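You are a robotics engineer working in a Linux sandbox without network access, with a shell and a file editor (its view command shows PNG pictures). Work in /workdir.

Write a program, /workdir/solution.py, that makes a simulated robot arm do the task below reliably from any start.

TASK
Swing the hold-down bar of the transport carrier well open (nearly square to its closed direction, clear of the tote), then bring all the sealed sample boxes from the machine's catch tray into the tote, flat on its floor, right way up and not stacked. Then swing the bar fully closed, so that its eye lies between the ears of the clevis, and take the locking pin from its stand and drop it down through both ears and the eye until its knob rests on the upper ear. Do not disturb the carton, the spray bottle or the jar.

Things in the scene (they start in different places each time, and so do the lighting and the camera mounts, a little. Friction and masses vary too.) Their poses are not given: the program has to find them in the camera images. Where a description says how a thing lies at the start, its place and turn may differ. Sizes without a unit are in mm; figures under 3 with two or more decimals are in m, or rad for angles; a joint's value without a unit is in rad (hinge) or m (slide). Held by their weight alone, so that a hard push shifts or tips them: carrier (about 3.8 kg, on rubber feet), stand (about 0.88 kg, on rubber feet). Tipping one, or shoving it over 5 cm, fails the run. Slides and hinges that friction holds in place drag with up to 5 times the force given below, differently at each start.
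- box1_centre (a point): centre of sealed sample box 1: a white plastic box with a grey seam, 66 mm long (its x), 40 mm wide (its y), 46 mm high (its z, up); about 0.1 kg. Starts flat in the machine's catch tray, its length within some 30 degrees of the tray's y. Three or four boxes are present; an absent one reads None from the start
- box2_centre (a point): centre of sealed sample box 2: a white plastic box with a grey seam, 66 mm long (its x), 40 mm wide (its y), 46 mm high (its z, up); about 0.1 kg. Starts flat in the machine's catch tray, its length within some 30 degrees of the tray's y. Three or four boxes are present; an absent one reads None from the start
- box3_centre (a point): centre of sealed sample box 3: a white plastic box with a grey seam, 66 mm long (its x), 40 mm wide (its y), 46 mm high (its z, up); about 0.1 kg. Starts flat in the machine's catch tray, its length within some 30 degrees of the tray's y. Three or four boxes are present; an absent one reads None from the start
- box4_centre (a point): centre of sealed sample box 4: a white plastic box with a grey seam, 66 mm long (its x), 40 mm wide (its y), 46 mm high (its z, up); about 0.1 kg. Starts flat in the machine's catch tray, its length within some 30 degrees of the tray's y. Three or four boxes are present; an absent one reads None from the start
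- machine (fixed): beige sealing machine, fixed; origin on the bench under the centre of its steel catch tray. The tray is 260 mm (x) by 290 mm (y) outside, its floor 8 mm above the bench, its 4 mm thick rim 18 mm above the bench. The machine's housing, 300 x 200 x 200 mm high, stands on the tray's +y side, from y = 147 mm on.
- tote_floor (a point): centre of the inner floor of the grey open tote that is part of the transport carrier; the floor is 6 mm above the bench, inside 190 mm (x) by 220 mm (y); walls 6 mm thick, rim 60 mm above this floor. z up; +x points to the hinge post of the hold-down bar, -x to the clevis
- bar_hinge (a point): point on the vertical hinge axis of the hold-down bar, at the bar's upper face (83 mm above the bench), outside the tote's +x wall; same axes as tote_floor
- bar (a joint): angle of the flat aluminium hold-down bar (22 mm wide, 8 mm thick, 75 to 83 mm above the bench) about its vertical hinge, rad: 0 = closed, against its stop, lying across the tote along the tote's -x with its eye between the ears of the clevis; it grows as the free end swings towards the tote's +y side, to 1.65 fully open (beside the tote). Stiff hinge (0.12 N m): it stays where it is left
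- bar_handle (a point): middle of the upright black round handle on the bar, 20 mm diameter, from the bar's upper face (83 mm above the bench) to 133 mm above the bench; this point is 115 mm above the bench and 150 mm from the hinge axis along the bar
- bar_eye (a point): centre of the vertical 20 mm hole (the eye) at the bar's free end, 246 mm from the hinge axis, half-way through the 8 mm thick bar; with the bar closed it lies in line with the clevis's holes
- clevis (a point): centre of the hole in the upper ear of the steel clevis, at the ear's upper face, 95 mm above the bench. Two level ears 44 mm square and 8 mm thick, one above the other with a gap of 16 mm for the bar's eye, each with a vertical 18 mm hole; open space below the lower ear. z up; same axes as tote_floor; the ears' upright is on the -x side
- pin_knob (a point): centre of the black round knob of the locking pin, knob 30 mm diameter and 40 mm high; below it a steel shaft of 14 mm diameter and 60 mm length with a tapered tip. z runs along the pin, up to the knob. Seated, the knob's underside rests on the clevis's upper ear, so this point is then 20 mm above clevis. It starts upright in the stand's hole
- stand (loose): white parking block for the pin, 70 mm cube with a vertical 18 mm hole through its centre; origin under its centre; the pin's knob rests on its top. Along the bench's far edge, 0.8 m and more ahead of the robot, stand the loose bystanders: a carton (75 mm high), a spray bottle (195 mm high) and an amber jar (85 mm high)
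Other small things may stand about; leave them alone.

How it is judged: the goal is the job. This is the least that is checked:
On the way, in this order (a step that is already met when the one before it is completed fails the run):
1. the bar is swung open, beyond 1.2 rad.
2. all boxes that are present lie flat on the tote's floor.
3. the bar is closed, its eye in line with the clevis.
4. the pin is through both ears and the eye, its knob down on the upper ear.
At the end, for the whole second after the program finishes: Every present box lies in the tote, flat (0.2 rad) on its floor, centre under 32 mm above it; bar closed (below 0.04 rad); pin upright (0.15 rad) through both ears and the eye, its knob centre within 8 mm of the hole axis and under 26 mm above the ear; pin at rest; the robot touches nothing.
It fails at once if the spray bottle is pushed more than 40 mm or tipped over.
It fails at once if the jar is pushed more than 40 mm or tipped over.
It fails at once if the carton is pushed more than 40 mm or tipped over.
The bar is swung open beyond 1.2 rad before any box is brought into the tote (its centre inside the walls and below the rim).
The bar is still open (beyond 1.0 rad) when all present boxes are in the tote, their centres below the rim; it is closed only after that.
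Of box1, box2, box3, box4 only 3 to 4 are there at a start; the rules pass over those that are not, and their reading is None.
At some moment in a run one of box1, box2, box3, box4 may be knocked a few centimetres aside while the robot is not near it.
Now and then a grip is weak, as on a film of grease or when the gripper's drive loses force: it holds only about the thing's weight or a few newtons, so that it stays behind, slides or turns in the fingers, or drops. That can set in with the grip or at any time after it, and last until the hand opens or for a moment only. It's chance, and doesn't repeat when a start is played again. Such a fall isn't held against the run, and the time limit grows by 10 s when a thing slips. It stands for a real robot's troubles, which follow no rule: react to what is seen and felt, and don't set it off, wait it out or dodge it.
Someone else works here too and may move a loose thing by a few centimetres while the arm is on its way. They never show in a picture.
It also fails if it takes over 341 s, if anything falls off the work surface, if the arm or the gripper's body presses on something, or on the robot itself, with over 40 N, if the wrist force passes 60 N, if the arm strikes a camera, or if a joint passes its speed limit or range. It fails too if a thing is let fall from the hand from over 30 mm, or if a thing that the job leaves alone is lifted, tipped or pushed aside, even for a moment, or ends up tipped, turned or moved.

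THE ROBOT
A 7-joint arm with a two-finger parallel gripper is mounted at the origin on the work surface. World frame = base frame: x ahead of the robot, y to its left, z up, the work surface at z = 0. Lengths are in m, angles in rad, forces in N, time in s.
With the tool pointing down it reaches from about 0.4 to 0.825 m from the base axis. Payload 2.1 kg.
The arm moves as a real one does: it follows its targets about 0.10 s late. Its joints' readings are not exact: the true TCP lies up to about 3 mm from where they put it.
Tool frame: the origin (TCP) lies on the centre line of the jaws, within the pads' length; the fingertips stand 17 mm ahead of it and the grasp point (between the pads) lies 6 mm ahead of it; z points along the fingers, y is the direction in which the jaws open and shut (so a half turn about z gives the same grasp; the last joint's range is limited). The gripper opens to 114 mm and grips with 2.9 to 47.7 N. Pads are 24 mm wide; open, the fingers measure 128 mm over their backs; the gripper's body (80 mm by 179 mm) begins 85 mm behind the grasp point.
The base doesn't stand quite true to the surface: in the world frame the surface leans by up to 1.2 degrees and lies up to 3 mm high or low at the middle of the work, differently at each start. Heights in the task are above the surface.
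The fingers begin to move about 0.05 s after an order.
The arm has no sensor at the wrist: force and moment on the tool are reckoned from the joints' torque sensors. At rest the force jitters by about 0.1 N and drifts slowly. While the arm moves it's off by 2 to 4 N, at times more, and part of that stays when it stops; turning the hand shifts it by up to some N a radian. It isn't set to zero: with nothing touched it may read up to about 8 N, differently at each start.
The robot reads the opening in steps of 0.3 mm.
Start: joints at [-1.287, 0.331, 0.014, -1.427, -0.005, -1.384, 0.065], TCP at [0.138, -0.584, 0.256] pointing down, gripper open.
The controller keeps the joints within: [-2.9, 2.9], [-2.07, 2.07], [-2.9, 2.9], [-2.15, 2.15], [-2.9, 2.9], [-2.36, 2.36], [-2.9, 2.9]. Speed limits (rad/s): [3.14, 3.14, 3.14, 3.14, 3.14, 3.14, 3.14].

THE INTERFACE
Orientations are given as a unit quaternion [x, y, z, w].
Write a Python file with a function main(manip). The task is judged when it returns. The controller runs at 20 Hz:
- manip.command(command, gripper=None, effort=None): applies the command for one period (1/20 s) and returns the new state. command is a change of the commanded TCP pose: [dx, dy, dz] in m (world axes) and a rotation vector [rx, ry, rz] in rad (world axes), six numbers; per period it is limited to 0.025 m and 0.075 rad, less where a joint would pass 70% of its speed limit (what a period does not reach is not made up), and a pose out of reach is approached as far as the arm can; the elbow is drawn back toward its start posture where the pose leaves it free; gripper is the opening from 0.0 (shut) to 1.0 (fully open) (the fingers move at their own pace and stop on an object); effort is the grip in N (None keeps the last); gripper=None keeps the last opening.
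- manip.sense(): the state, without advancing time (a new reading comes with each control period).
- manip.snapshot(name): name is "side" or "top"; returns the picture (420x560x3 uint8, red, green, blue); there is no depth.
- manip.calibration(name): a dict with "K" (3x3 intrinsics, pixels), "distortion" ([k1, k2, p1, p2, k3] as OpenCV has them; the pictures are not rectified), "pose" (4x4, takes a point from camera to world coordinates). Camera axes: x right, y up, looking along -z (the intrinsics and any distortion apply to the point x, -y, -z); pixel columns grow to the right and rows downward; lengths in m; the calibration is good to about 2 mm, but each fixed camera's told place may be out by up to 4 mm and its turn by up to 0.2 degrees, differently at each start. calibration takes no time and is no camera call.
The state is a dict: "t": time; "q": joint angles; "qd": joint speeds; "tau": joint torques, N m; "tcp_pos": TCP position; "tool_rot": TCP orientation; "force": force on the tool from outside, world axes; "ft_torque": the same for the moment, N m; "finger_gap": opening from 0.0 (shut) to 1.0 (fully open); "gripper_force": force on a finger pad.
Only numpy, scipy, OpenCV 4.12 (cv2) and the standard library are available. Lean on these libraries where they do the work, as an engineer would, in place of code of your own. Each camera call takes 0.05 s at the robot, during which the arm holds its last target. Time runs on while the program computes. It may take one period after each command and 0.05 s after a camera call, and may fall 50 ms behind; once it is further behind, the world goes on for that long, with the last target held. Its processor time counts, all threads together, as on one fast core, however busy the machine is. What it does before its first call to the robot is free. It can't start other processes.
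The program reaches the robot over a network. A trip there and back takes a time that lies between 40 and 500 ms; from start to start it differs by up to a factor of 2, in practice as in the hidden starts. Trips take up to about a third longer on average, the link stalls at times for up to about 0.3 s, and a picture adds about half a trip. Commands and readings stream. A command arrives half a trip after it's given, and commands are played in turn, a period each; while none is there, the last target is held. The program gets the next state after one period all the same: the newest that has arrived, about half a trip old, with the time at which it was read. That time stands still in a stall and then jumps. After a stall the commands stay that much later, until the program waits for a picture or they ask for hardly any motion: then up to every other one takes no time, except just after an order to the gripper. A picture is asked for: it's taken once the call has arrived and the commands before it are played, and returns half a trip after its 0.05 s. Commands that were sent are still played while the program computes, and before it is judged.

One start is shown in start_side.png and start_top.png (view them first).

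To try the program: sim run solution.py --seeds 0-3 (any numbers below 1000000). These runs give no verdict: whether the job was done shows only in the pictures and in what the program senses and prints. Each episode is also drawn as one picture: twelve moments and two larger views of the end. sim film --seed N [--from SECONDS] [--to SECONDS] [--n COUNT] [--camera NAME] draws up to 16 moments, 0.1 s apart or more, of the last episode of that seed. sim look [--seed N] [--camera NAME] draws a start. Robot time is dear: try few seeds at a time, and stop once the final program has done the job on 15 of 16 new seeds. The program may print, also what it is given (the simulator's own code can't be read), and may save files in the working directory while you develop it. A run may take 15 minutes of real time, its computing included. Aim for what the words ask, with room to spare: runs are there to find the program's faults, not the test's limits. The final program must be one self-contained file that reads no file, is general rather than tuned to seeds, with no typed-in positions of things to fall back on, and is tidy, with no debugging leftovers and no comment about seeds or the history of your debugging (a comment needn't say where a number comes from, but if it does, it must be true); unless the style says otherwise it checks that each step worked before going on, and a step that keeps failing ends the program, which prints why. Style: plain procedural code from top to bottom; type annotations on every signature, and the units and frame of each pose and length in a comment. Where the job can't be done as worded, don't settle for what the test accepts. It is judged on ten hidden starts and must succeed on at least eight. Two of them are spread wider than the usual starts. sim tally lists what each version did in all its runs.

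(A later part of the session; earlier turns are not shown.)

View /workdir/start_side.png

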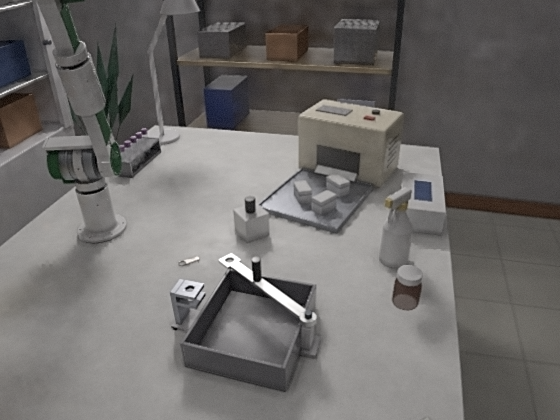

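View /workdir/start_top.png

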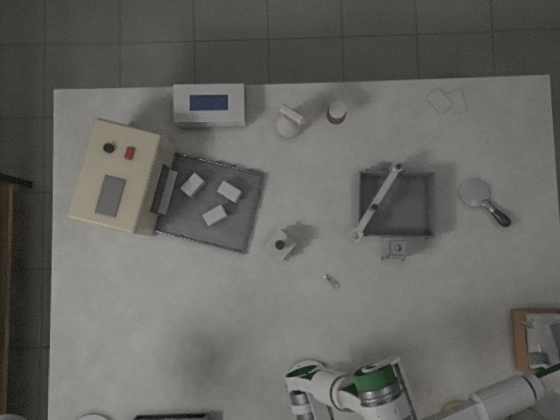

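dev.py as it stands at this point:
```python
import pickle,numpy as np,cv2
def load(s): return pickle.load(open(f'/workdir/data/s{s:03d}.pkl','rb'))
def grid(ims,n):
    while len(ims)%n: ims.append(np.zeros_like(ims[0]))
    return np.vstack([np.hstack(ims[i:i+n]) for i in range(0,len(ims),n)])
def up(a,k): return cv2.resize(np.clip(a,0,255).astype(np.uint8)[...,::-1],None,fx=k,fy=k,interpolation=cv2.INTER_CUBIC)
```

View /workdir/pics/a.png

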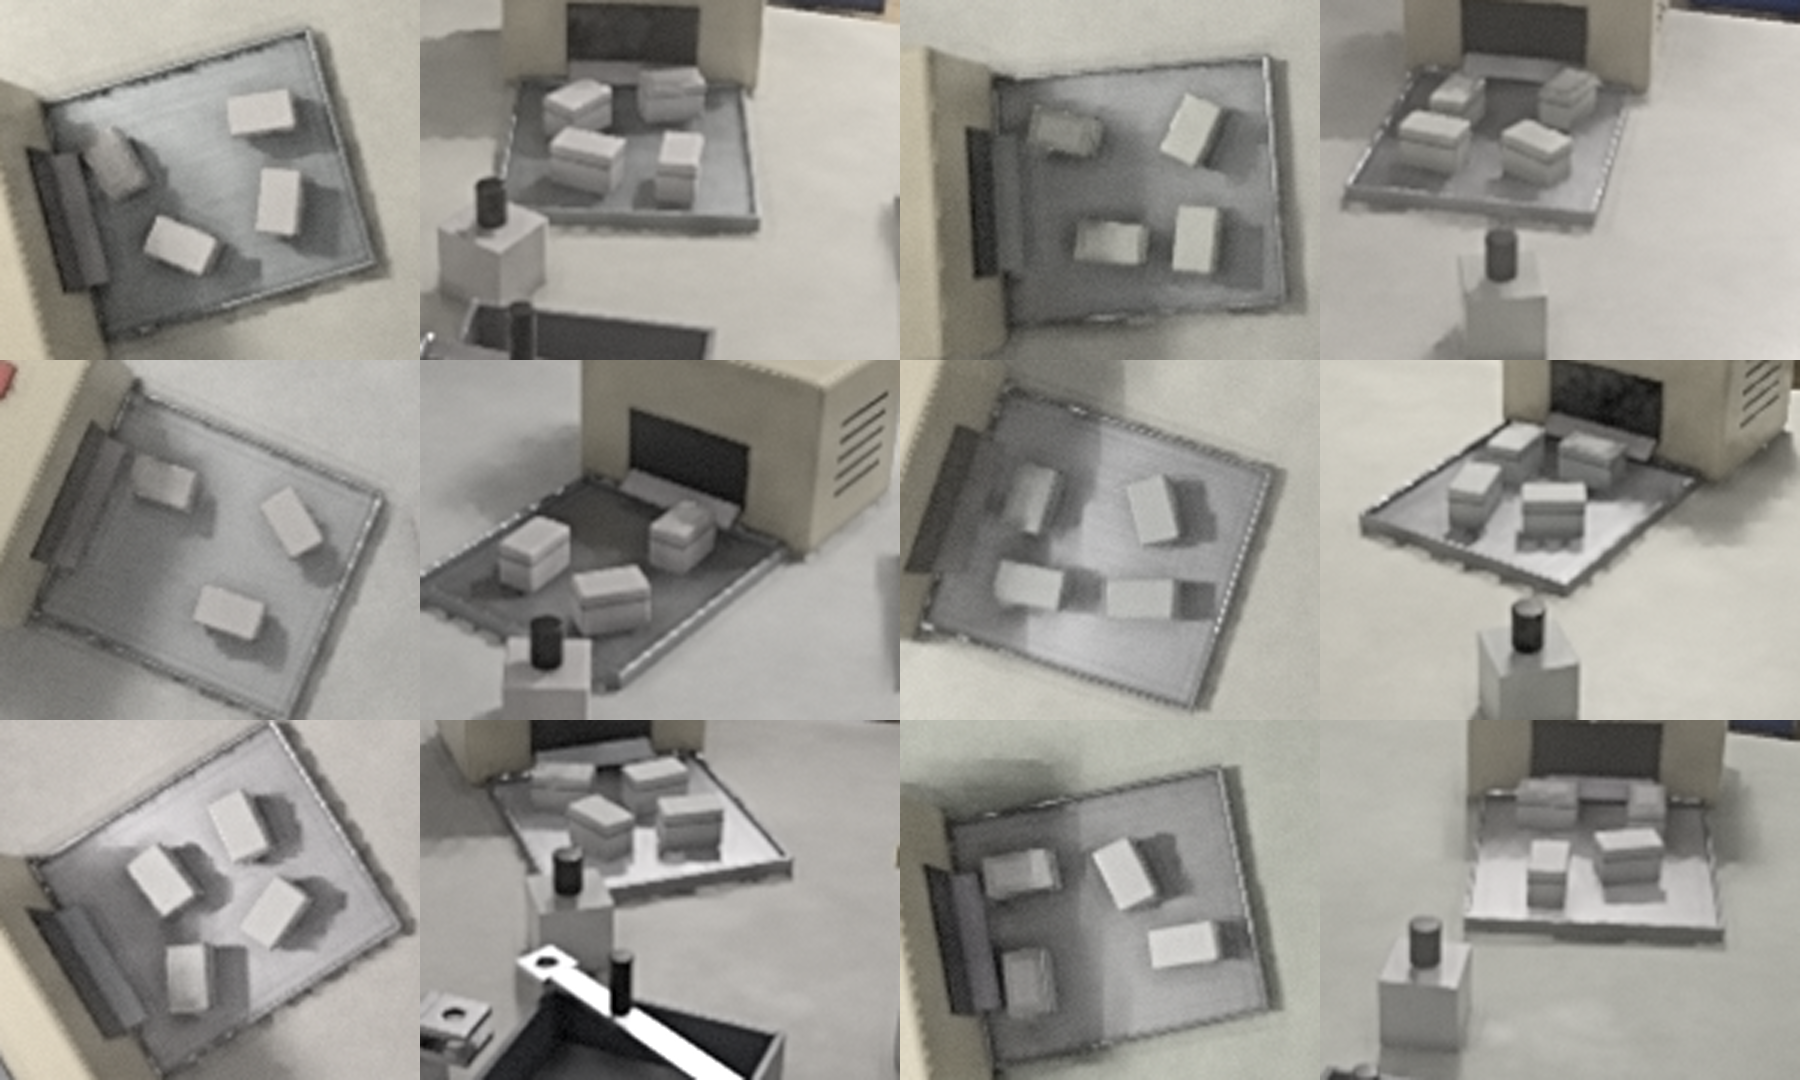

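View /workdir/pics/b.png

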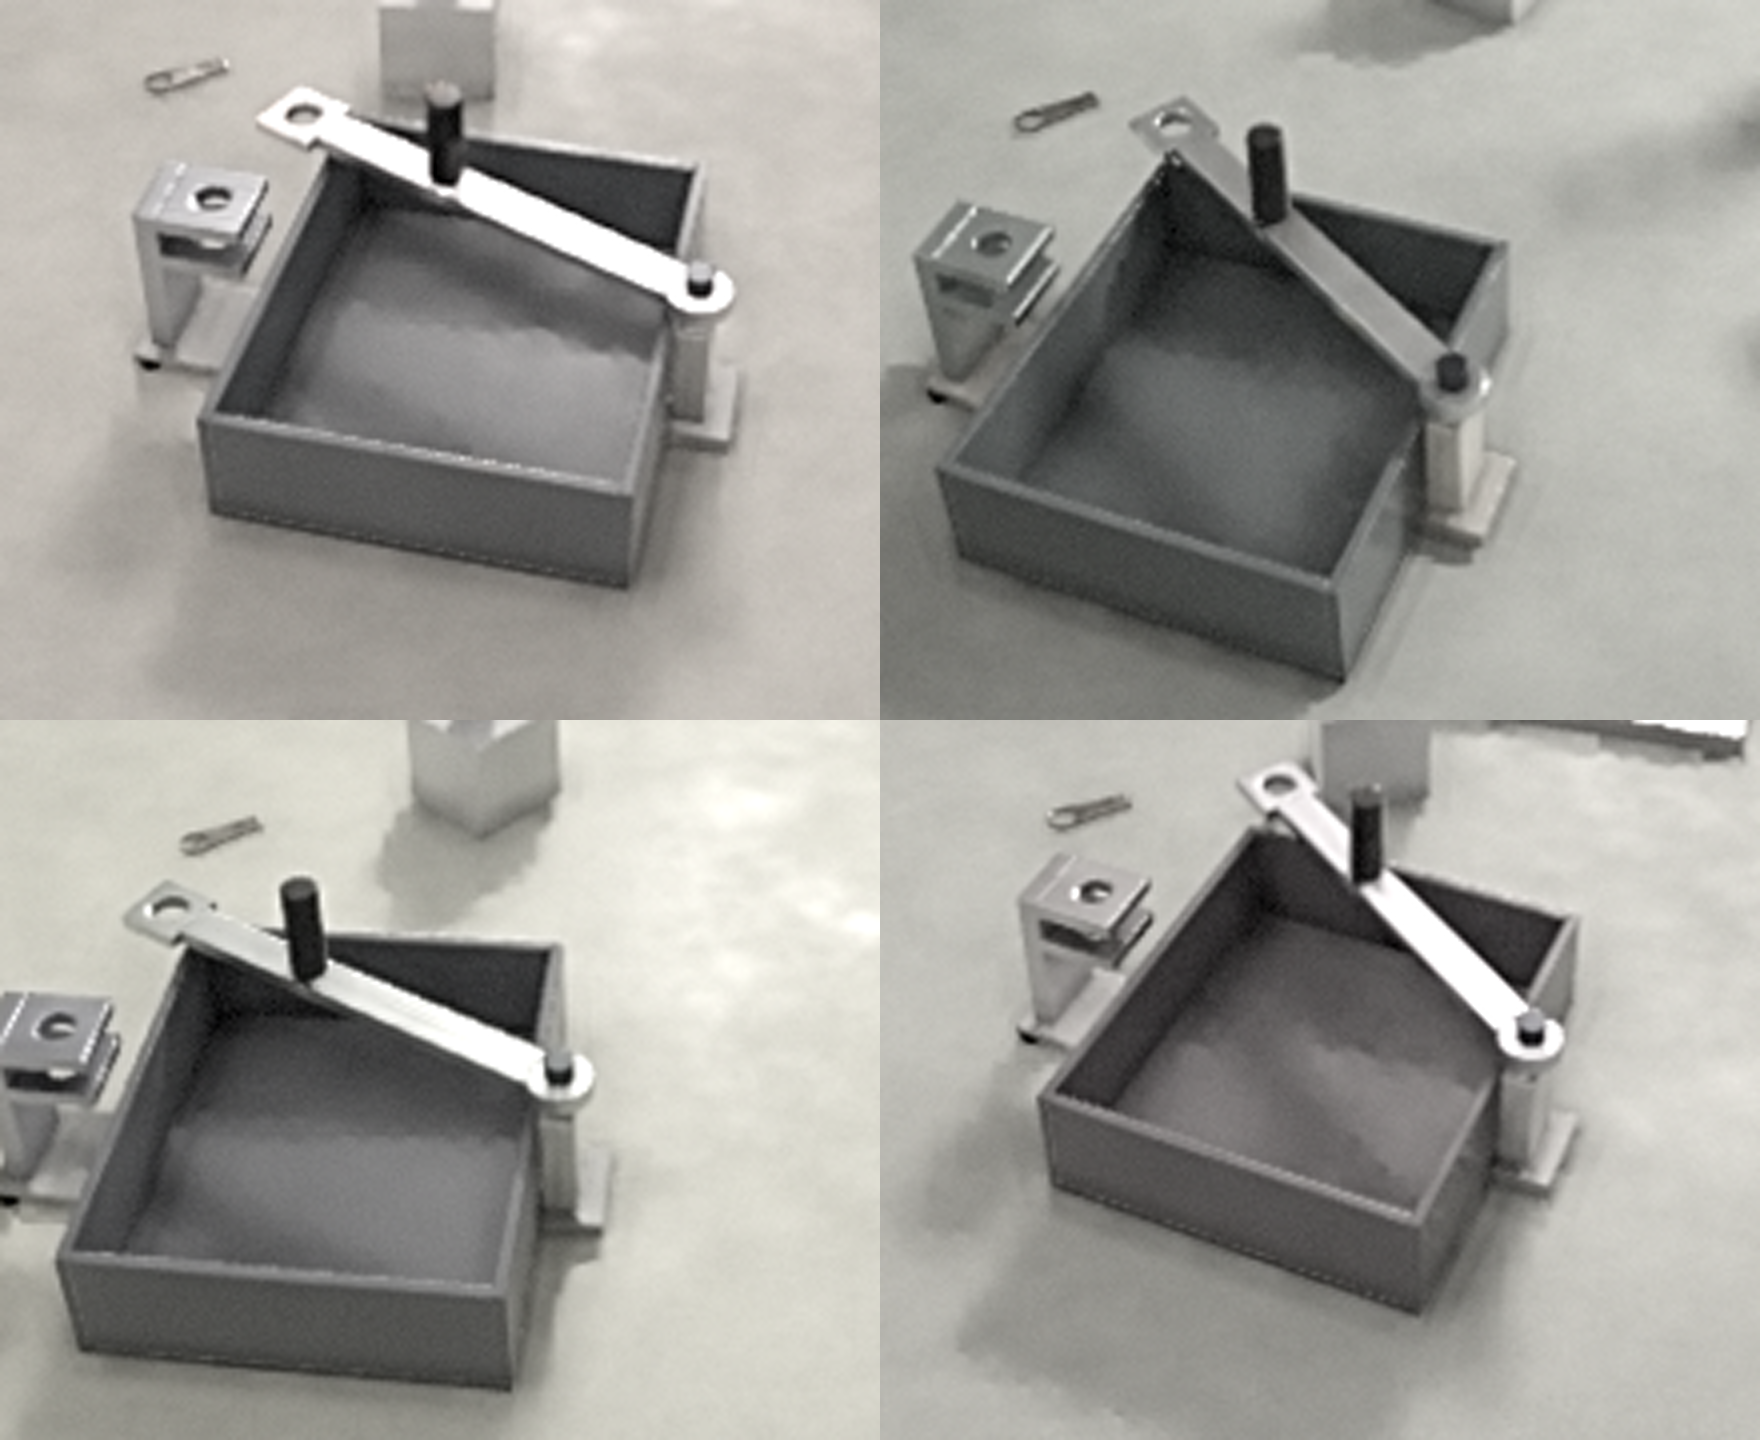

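```bash
cd /workdir; cat > vis.py <<'E'
import numpy as np, cv2
from scipy.spatial.transform import Rotation
from scipy.optimize import least_squares
from dev import *
def make_view(cal, frames):
    K=np.array(cal['K']); rgb=cv2.undistort(np.mean(frames,0).astype(np.float32),K,np.array(cal['distortion']))
    valid=cv2.erode((rgb.sum(2)>0).astype(np.uint8),np.ones((9,9),np.uint8),borderValue=0)
    log=np.log(rgb.mean(2)+15)
    grads={}
    for s in (0.6,1.5):
        b=cv2.GaussianBlur(log,(0,0),s)
        grads[s]=np.dstack([cv2.Sobel(b,-1,1,0),cv2.Sobel(b,-1,0,1)])*(valid[...,None]*np.float32(np.hypot(s,1)/8))
    return dict(K=K,pose=np.array(cal['pose'])@np.diag([1,-1,-1,1]),rgb=rgb,grads=grads,log=log)
def project(v,p):
    P=(v['K']@np.linalg.inv(v['pose'])[:3]).astype(p.dtype)
    h=p.reshape(-1,3)@P[:,:3].T+P[:,3]
    return (h[:,:2]/h[:,2:]).reshape(p.shape[:-1]+(2,))
def place(poses,pts):
    poses=np.asarray(poses,np.float32); pts=np.asarray(pts,np.float32)
    sh=poses.shape[:-1]+(1,)*(pts.ndim-1)
    x,y,a=[poses[...,i].reshape(sh) for i in range(3)]
    c,s=np.cos(a),np.sin(a)
    return np.stack([x+c*pts[...,0]-s*pts[...,1],y+s*pts[...,0]+c*pts[...,1],0*x+pts[...,2]],-1)
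def lookup(img,uv):
    flat=uv.reshape(len(uv),-1,2).astype(np.float32)
    return np.concatenate([cv2.remap(img,flat[i:i+30000],None,cv2.INTER_LINEAR) for i in range(0,len(flat),30000)]).reshape(uv.shape[:-1]+img.shape[2:])
def line(a,b,sign=0,face=(0,0,1),n=1,w=1):
    p=np.linspace(a,b,n+1)
    return np.array([[*p[i],*p[i+1],*face,sign,w] for i in range(n)])
def rect(cx,cy,lx,ly,z,sign=0,n=1,w=1,walls=False):
    c=[(cx+i*lx/2,cy+j*ly/2,z) for i,j in((1,-1),(1,1),(-1,1),(-1,-1))]
    nn=[(1,0,0),(0,1,0),(-1,0,0),(0,-1,0)]
    return np.vstack([line(c[i],c[(i+1)%4],sign,nn[i] if walls else (0,0,1),n,w) for i in range(4)])
def edge_score(v,model,poses,blur=0.6,soft=0.04,detail=False):
    mid=np.mean(poses,0)
    ends=project(v,place(poses,model[:,:6].reshape(-1,2,3)))
    d=ends[:,:,1]-ends[:,:,0]; d/=np.linalg.norm(d,axis=-1,keepdims=True)+1e-6
    g=0
    for u in (1/6,.5,5/6): g=g+lookup(v['grads'][blur],ends[:,:,0]*(1-u)+ends[:,:,1]*u)/3
    across=g[...,0]*d[...,1]-g[...,1]*d[...,0]
    along=np.abs(g[...,0]*d[...,0]+g[...,1]*d[...,1])
    s=np.where(model[:,9]==0,np.abs(across),across*model[:,9].astype(np.float32))
    s=np.maximum(s-along*.5,0); s=s/(s+soft)
    ray=v['pose'][:3,3].astype(np.float32)-place(poses,model[:,:3])
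    seen=(place(np.asarray(poses)*[0,0,1],model[:,6:9])*ray).sum(-1)>0.1*np.linalg.norm(ray,axis=-1)
    w=seen*model[:,10].astype(np.float32)
    if detail: return s,w
    return (s*w).sum(1)/(w.sum(1)+1e-6)
def pose_grid(*axes): return np.stack(np.meshgrid(*axes,indexing='ij'),-1).reshape(-1,len(axes))
def refine(fn,pose,step,rounds=4):
    off=pose_grid(*[np.arange(-2,3)*s if s else [0] for s in step])
    for k in range(rounds):
        c=pose+off/2**k; sc=fn(c); pose=c[sc.argmax()]
    return pose,sc.max()
def draw(img,v,model,pose,k,col=(0,0,255),o=(0,0)):
    e=project(v,place(np.array([pose]),model[:,:6].reshape(-1,2,3)))[0]
    s,w=edge_score(v,model,np.array([pose]),detail=True)
    for (a,b),ww in zip(e,w[0]):
        if ww>0: cv2.line(img,tuple(np.int32(((a-o+.5)*k-.5)*16)),tuple(np.int32(((b-o+.5)*k-.5)*16)),col,1,cv2.LINE_AA,4)
def views(s):
    d=load(s); return [make_view(d['cal_'+n],d[n]) for n in('top','side')]
def ortho(v,pose,xr,yr,z,res=.001):
    xs=np.arange(*xr,res); ys=np.arange(*yr,res)
    p=pose_grid(xs,ys,[z]).reshape(len(xs),len(ys),3)
    return cv2.remap(v['rgb'],project(v,place(np.array(pose),p)),None,cv2.INTER_CUBIC)
E
cat > t1.py <<'E'
from vis import *
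import time
RIM=rect(0,0,.202,.232,.066,-1,3)
TOTE=np.vstack([RIM,rect(0,0,.19,.22,.066,-1,3),rect(0,0,.202,.232,.0,-1,3,walls=True)])
def chroma(v):
    r=cv2.GaussianBlur(v['rgb'],(0,0),1); c=(r[...,0]-r[...,2])/(r.mean(2)+15); return c-np.median(c[100:300,100:450])
out={}
A=[];B=[];M=[];N=[]
for s in range(36):
    T,S=views(s); t=time.time()
    g=pose_grid(np.arange(.35,.8,.009),np.arange(-.55,.15,.009),np.arange(-.7,.71,.1))
    sc=edge_score(T,rect(0,0,.202,.232,.05,-1,2),g,1.5,.1); p=g[sc.argmax()]
    pt,st=refine(lambda c:edge_score(T,TOTE,c,soft=.1),p,(.004,.004,.03),5)
    ps,ss=refine(lambda c:edge_score(S,TOTE,c,1.5,soft=.1),pt,(.005,.005,.02),2)
    ps,ss=refine(lambda c:edge_score(S,TOTE,c,soft=.1),ps,(.002,.002,.01),4)
    c=np.clip(chroma(T)/.12,-1,1)-.5
    g=pose_grid(np.arange(.2,.85,.012),np.arange(.0,.6,.012),np.arange(-.9,.91,.08))
    pts=pose_grid(np.linspace(-.14,.14,5),np.linspace(.157,.337,4),[.2])
    sc=lookup(c,project(T,place(g,pts))).mean(1)
    H=np.vstack([rect(0,.247,.3,.2,.2,0,3),rect(0,0,.26,.29,.018,0,3)])
    g=g[sc>sc.max()-.15]; sc=edge_score(T,H,g,1.5,.05); p=g[sc.argmax()]
    mt,smt=refine(lambda c:edge_score(T,H,c,1.5),p,(.005,.005,.03),3)
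    mt,smt=refine(lambda c:edge_score(T,H,c),mt,(.002,.002,.01),3)
    ms,sms=refine(lambda c:edge_score(S,H,c,1.5),mt,(.005,.005,.02),3)
    ms,sms=refine(lambda c:edge_score(S,H,c),ms,(.002,.002,.01),3)
    print(s,np.round(pt,3),round(st,2),np.round((ps-pt)*1e3),round(ss,2),'|',np.round(mt,3),round(smt,2),np.round((ms-mt)*1e3),round(sms,2),round(time.time()-t,2))
    out[s]=(pt,ps,mt,ms)
    A.append(ortho(T,pt,(-.2,.2),(-.15,.15),.095)); B.append(ortho(S,ps,(-.2,.2),(-.15,.15),.095))
    M.append(ortho(T,mt,(-.2,.2),(-.2,.4),.2)); N.append(ortho(T,mt,(-.2,.2),(-.2,.4),.03))
pickle.dump(out,open('data/fit.pkl','wb'))
def gr(a,k,step=50):
    a=up(a*200/np.percentile(a,98),k)
    for i in range(0,max(a.shape),step*k):
        for j in range(0,max(a.shape),step*k): cv2.drawMarker(a,(i,j),(0,0,255),0,7)
    return a
cv2.imwrite('pics/a.png',np.hstack([gr(np.mean(A,0),3),gr(np.mean(B,0),3)]))
cv2.imwrite('pics/b.png',np.vstack([gr(np.mean(M,0),2),gr(np.mean(N,0),2)]))
E
python3 t1.py
```

View /workdir/pics/a.png

View /workdir/pics/b.png

```text
0 [ 0.564 -0.272  0.062] 0.42 [-4. -3. 10.] 0.43 | [0.45  0.364 0.207] 0.6 [-16.  11. -15.] 0.75 0.49
1 [ 0.523 -0.309 -0.011] 0.48 [  5. -11. -14.] 0.39 | [ 0.502  0.264 -0.348] 0.51 [ 12. -25.  23.] 0.69 0.61
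2 [ 0.511 -0.316 -0.121] 0.47 [ 2. -2. -9.] 0.43 | [ 0.607  0.217 -0.198] 0.59 [-2. -1. 25.] 0.78 0.37
3 [ 0.487 -0.31  -0.106] 0.37 [11. -1.  6.] 0.35 | [ 0.506  0.188 -0.148] 0.59 [ 11. -12.  30.] 0.72 0.39
4 [ 0.525 -0.224 -0.121] 0.49 [ 1.  5. 14.] 0.42 | [ 0.429  0.297 -0.075] 0.51 [-2.  4. -3.] 0.69 0.43
5 [ 0.453 -0.332 -0.138] 0.46 [ 4. -9.  8.] 0.43 | [ 0.535  0.234 -0.008] 0.52 [ 9. 12. 68.] 0.76 0.4
6 [ 0.599 -0.095 -0.048] 0.38 [ 2.  6. -9.] 0.43 | [ 0.439  0.36  -0.178] 0.54 [ -7.   1. -32.] 0.77 0.46
7 [ 0.512 -0.308  0.092] 0.45 [-1. -4. 20.] 0.47 | [0.536 0.328 0.052] 0.57 [ 2. 13.  7.] 0.71 0.48
8 [ 0.565 -0.304 -0.03 ] 0.43 [  2.  -2. -16.] 0.37 | [ 0.457  0.221 -0.248] 0.51 [ 2. -9. 12.] 0.71 0.46
9 [ 0.559 -0.139  0.126] 0.43 [ -5.   1. -12.] 0.4 | [0.471 0.349 0.262] 0.61 [ -8.  -7. -13.] 0.68 0.4
10 [ 0.567 -0.159  0.1  ] 0.42 [-2.  7.  6.] 0.33 | [0.533 0.326 0.055] 0.57 [-4. 16.  0.] 0.7 0.37
11 [ 0.465 -0.31  -0.115] 0.45 [5. 1. 9.] 0.42 | [0.386 0.363 0.087] 0.59 [15. -8. -3.] 0.7 0.5
12 [ 0.509 -0.312 -0.07 ] 0.38 [ -6.  11. -51.] 0.41 | [ 0.531  0.34  -0.133] 0.59 [  0. -16.  13.] 0.72 0.4
13 [ 0.551 -0.215 -0.141] 0.4 [-10.  -1.  -1.] 0.44 | [ 0.49   0.287 -0.495] 0.47 [ 1. 14.  5.] 0.71 0.41
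14 [ 0.498 -0.315  0.083] 0.43 [ 0. -3. -5.] 0.43 | [0.526 0.324 0.112] 0.56 [  3. -25. -18.] 0.75 0.46
15 [ 0.53  -0.304 -0.051] 0.43 [  5. -10.   6.] 0.45 | [ 0.48   0.241 -0.395] 0.51 [ -1. -14.  18.] 0.7 0.39
16 [ 0.554 -0.291  0.107] 0.41 [-1.  6. -1.] 0.46 | [0.502 0.307 0.01 ] 0.54 [  2. -16. -15.] 0.75 0.36
17 [ 0.522 -0.323  0.036] 0.43 [  8. -11.  11.] 0.42 | [ 0.48   0.173 -0.42 ] 0.5 [  6. -11.  18.] 0.79 0.51
18 [ 0.606 -0.158  0.026] 0.42 [-4.  7. 16.] 0.46 | [ 0.487  0.346 -0.015] 0.55 [ 6.  9. 25.] 0.73 0.45
19 [ 0.532 -0.218  0.024] 0.48 [ 0. -6. 30.] 0.46 | [ 0.529  0.336 -0.19 ] 0.54 [-1. -1. 32.] 0.78 0.43
20 [ 0.481 -0.339  0.139] 0.38 [ 1.  7. 10.] 0.41 | [0.427 0.284 0.135] 0.52 [  8. -23. -23.] 0.64 0.36
21 [ 0.479 -0.283 -0.104] 0.45 [-6. -2. -9.] 0.45 | [ 0.463  0.405 -0.323] 0.65 [ -7. -15. -32.] 0.79 0.37
22 [ 0.538 -0.244  0.1  ] 0.47 [-1.  7. -5.] 0.43 | [0.497 0.28  0.175] 0.48 [ -9.   6. -25.] 0.68 0.35
23 [ 0.522 -0.235 -0.064] 0.37 [ -6.   4. -12.] 0.37 | [ 0.43   0.37  -0.148] 0.64 [-4. -8.  5.] 0.79 0.45
24 [ 0.565 -0.099 -0.108] 0.35 [  5. -23.  23.] 0.4 | [0.43  0.418 0.567] 0.65 [  2. -17.   3.] 0.78 0.43
25 [ 0.573 -0.135  0.085] 0.36 [  3.   5. -11.] 0.44 | [ 0.536  0.324 -0.293] 0.52 [ -1.  -5. -35.] 0.63 0.42
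26 [ 0.602 -0.129 -0.096] 0.4 [ 3. -7. -6.] 0.42 | [ 0.503  0.258 -0.173] 0.54 [14.  1.  7.] 0.74 0.36
27 [ 0.613 -0.191 -0.089] 0.43 [-2.  4. 16.] 0.45 | [ 0.548  0.22  -0.163] 0.52 [ -8.   4. -10.] 0.67 0.32
28 [ 0.468 -0.335  0.137] 0.44 [ 1. -2. 14.] 0.42 | [0.492 0.315 0.35 ] 0.54 [ -1. -12. -25.] 0.68 0.37
29 [ 0.519 -0.247 -0.024] 0.44 [-3.  7.  5.] 0.35 | [ 0.595  0.375 -0.098] 0.53 [  5. -22. -40.] 0.64 0.4
30 [ 0.586 -0.206 -0.128] 0.46 [ 1.  2. 19.] 0.44 | [ 0.39   0.315 -0.04 ] 0.5 [ 15. -21.   8.] 0.69 0.4
31 [ 0.534 -0.262 -0.104] 0.46 [-8. -3. 26.] 0.45 | [0.566 0.248 0.057] 0.61 [-9.  1.  5.] 0.72 0.36
32 [ 0.561 -0.121  0.017] 0.47 [ 2. -2. 50.] 0.46 | [ 0.427  0.372 -0.088] 0.64 [ 7.  6. 18.] 0.74 0.35
33 [ 0.507 -0.24   0.013] 0.47 [ 3.  0. -1.] 0.34 | [0.512 0.374 0.227] 0.63 [  2. -13.  10.] 0.7 0.31
34 [ 0.528 -0.296  0.119] 0.45 [3. 2. 0.] 0.41 | [ 0.551  0.293 -0.453] 0.5 [ -1.   1. -18.] 0.7 0.28
35 [ 0.516 -0.247  0.122] 0.41 [-2. -6.  4.] 0.48 | [0.588 0.287 0.272] 0.48 [ 2. -6. 32.] 0.79 0.46
```

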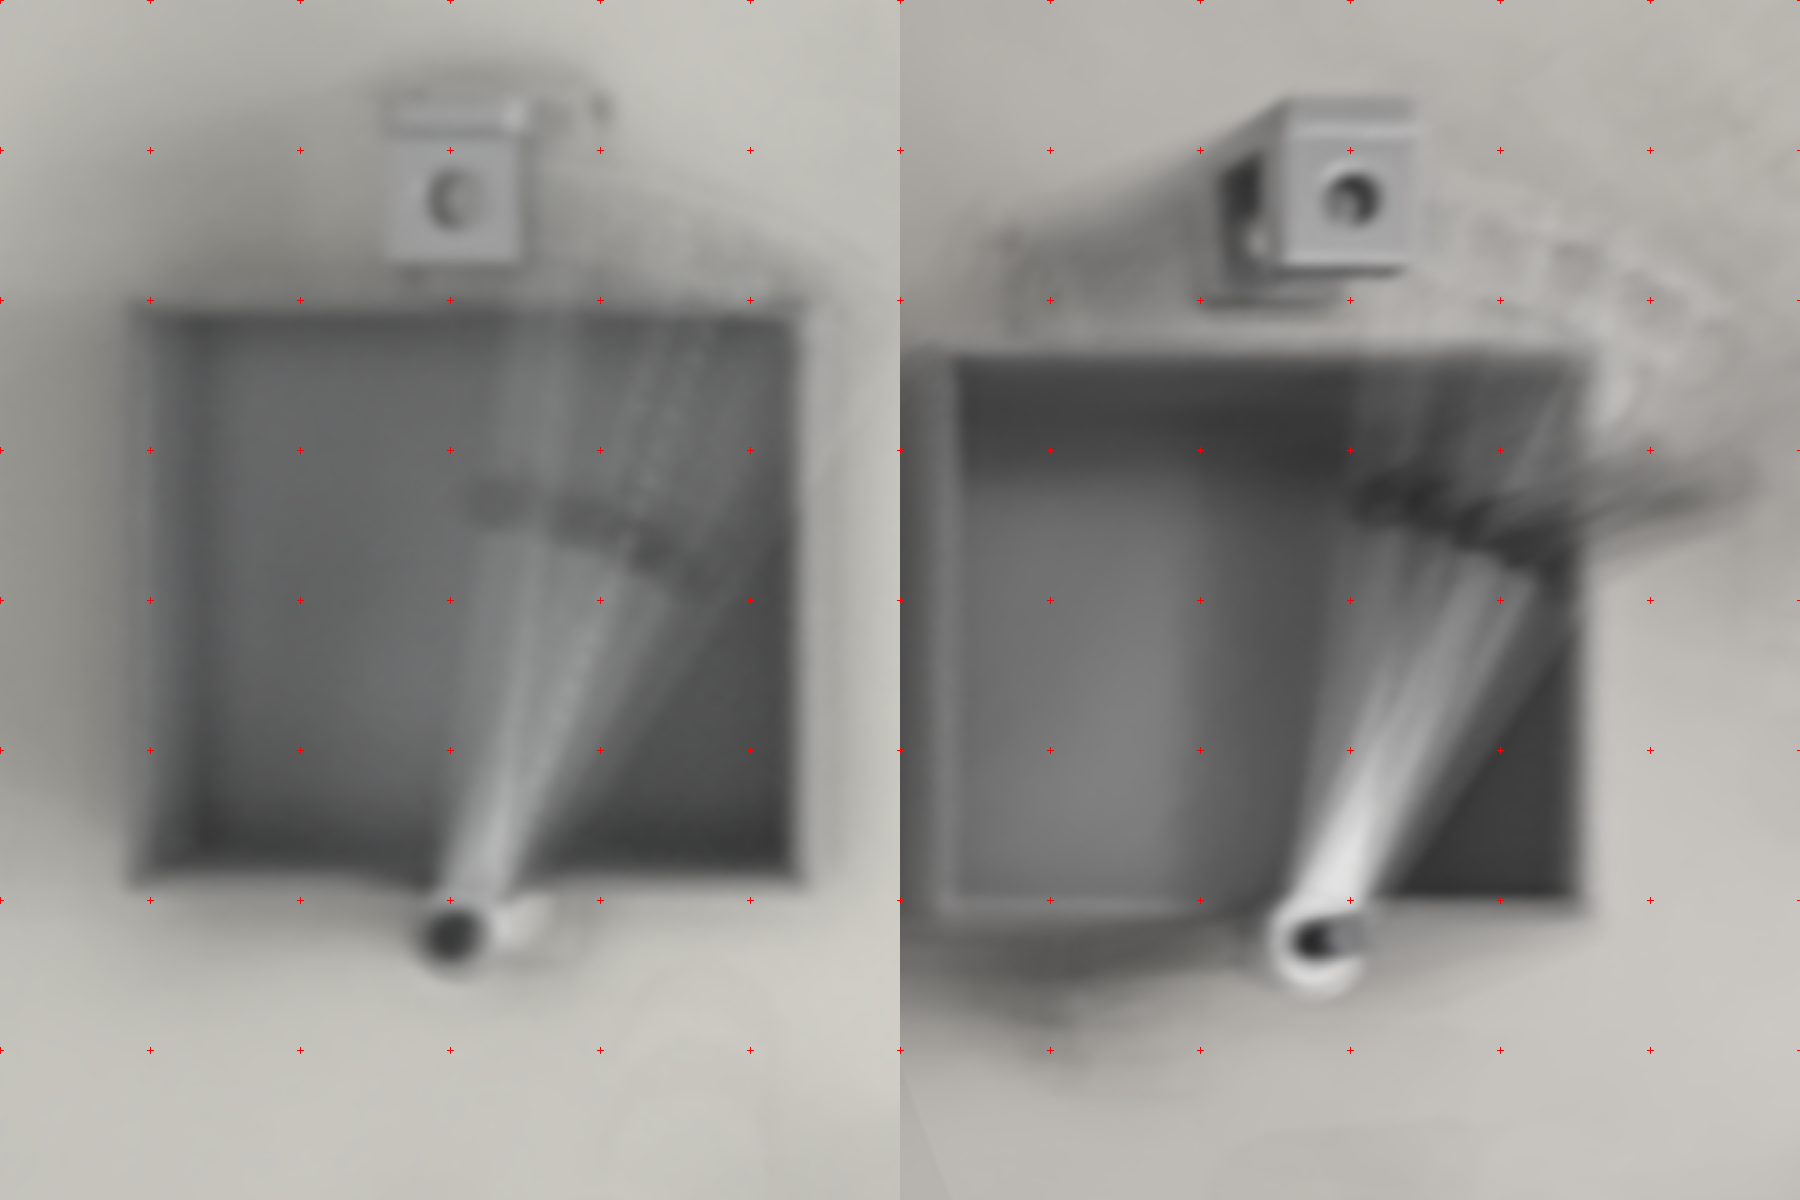

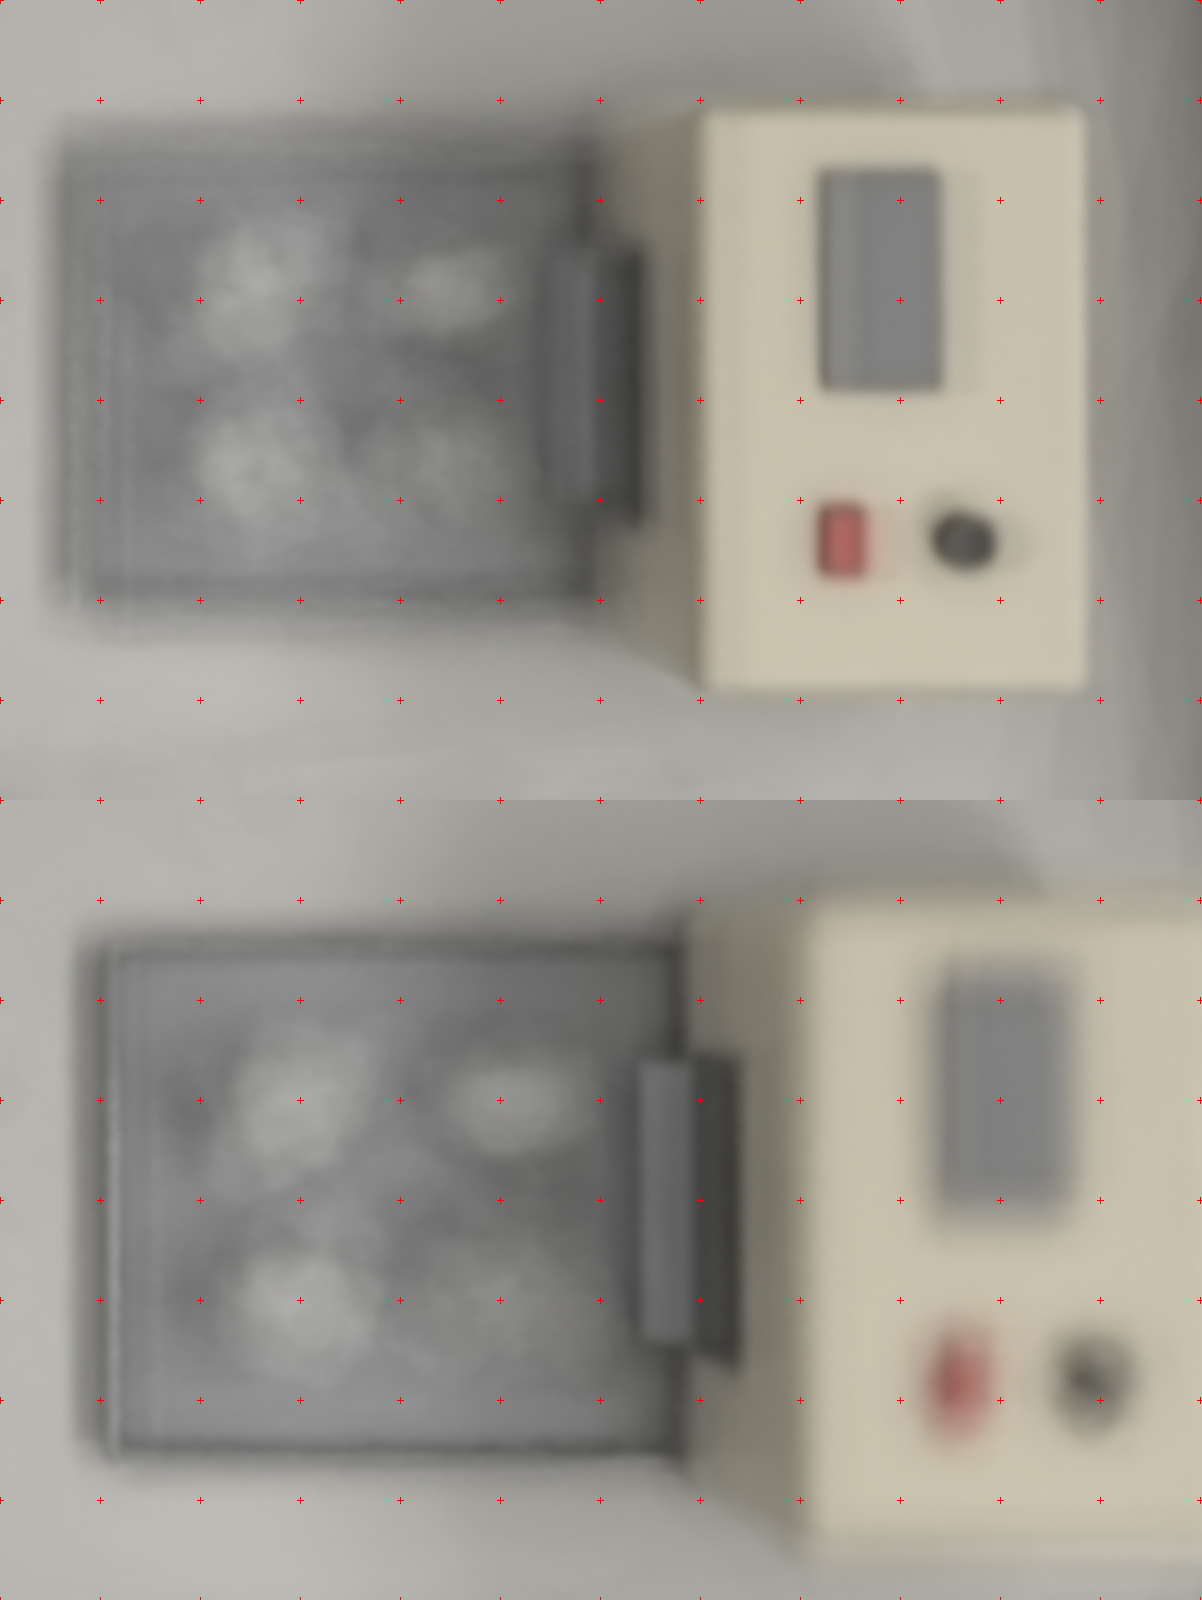

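```bash
cd /workdir; cat > t2.py <<'E'
from vis import *
F=pickle.load(open('data/fit.pkl','rb'))
def vert(v,pose,xr,zr,y,res=.001):
    xs=np.arange(*xr,res); zs=np.arange(*zr,res)[::-1]
    p=pose_grid(zs,xs,[y])[:,[1,2,0]].reshape(len(zs),len(xs),3)
    return cv2.remap(v['rgb'],project(v,place(np.array(pose),p)),None,cv2.INTER_CUBIC)
A=[];B=[];C=[]
for s in range(36):
    T,S=views(s); pt,ps,mt,ms=F[s]
    A.append(vert(S,ms,(-.2,.2),(-.05,.25),.147)); B.append(vert(S,ps,(-.2,.2),(-.05,.25),0))
def gr(a,k,step=50):
    a=up(a*200/np.percentile(a,98),k)
    for i in range(0,max(a.shape),step*k):
        for j in range(0,max(a.shape),step*k): cv2.drawMarker(a,(i,j),(0,0,255),0,7)
    return a
log,pics,cal=pickle.load(open('data/dyn.pkl','rb'))
v=make_view(cal['side'],[pics['b']['side']]); p=pics['b']['s']['tcp_pos']
C.append(vert(v,(p[0],p[1],0),(-.2,.2),(p[2]-.05,p[2]+.25),0)[:300,:400])
v=make_view(cal['side'],[pics['e']['side']]); p=pics['e']['s']['tcp_pos']
C.append(vert(v,(p[0],p[1],0),(-.2,.2),(p[2]-.05,p[2]+.25),0)[:300,:400])
cv2.imwrite('pics/a.png',grid([gr(np.mean(A,0)[:300,:400],2),gr(np.mean(B,0)[:300,:400],2),gr(C[0],2),gr(C[1],2)],2))
E
python3 t2.py
```

View /workdir/pics/a.png

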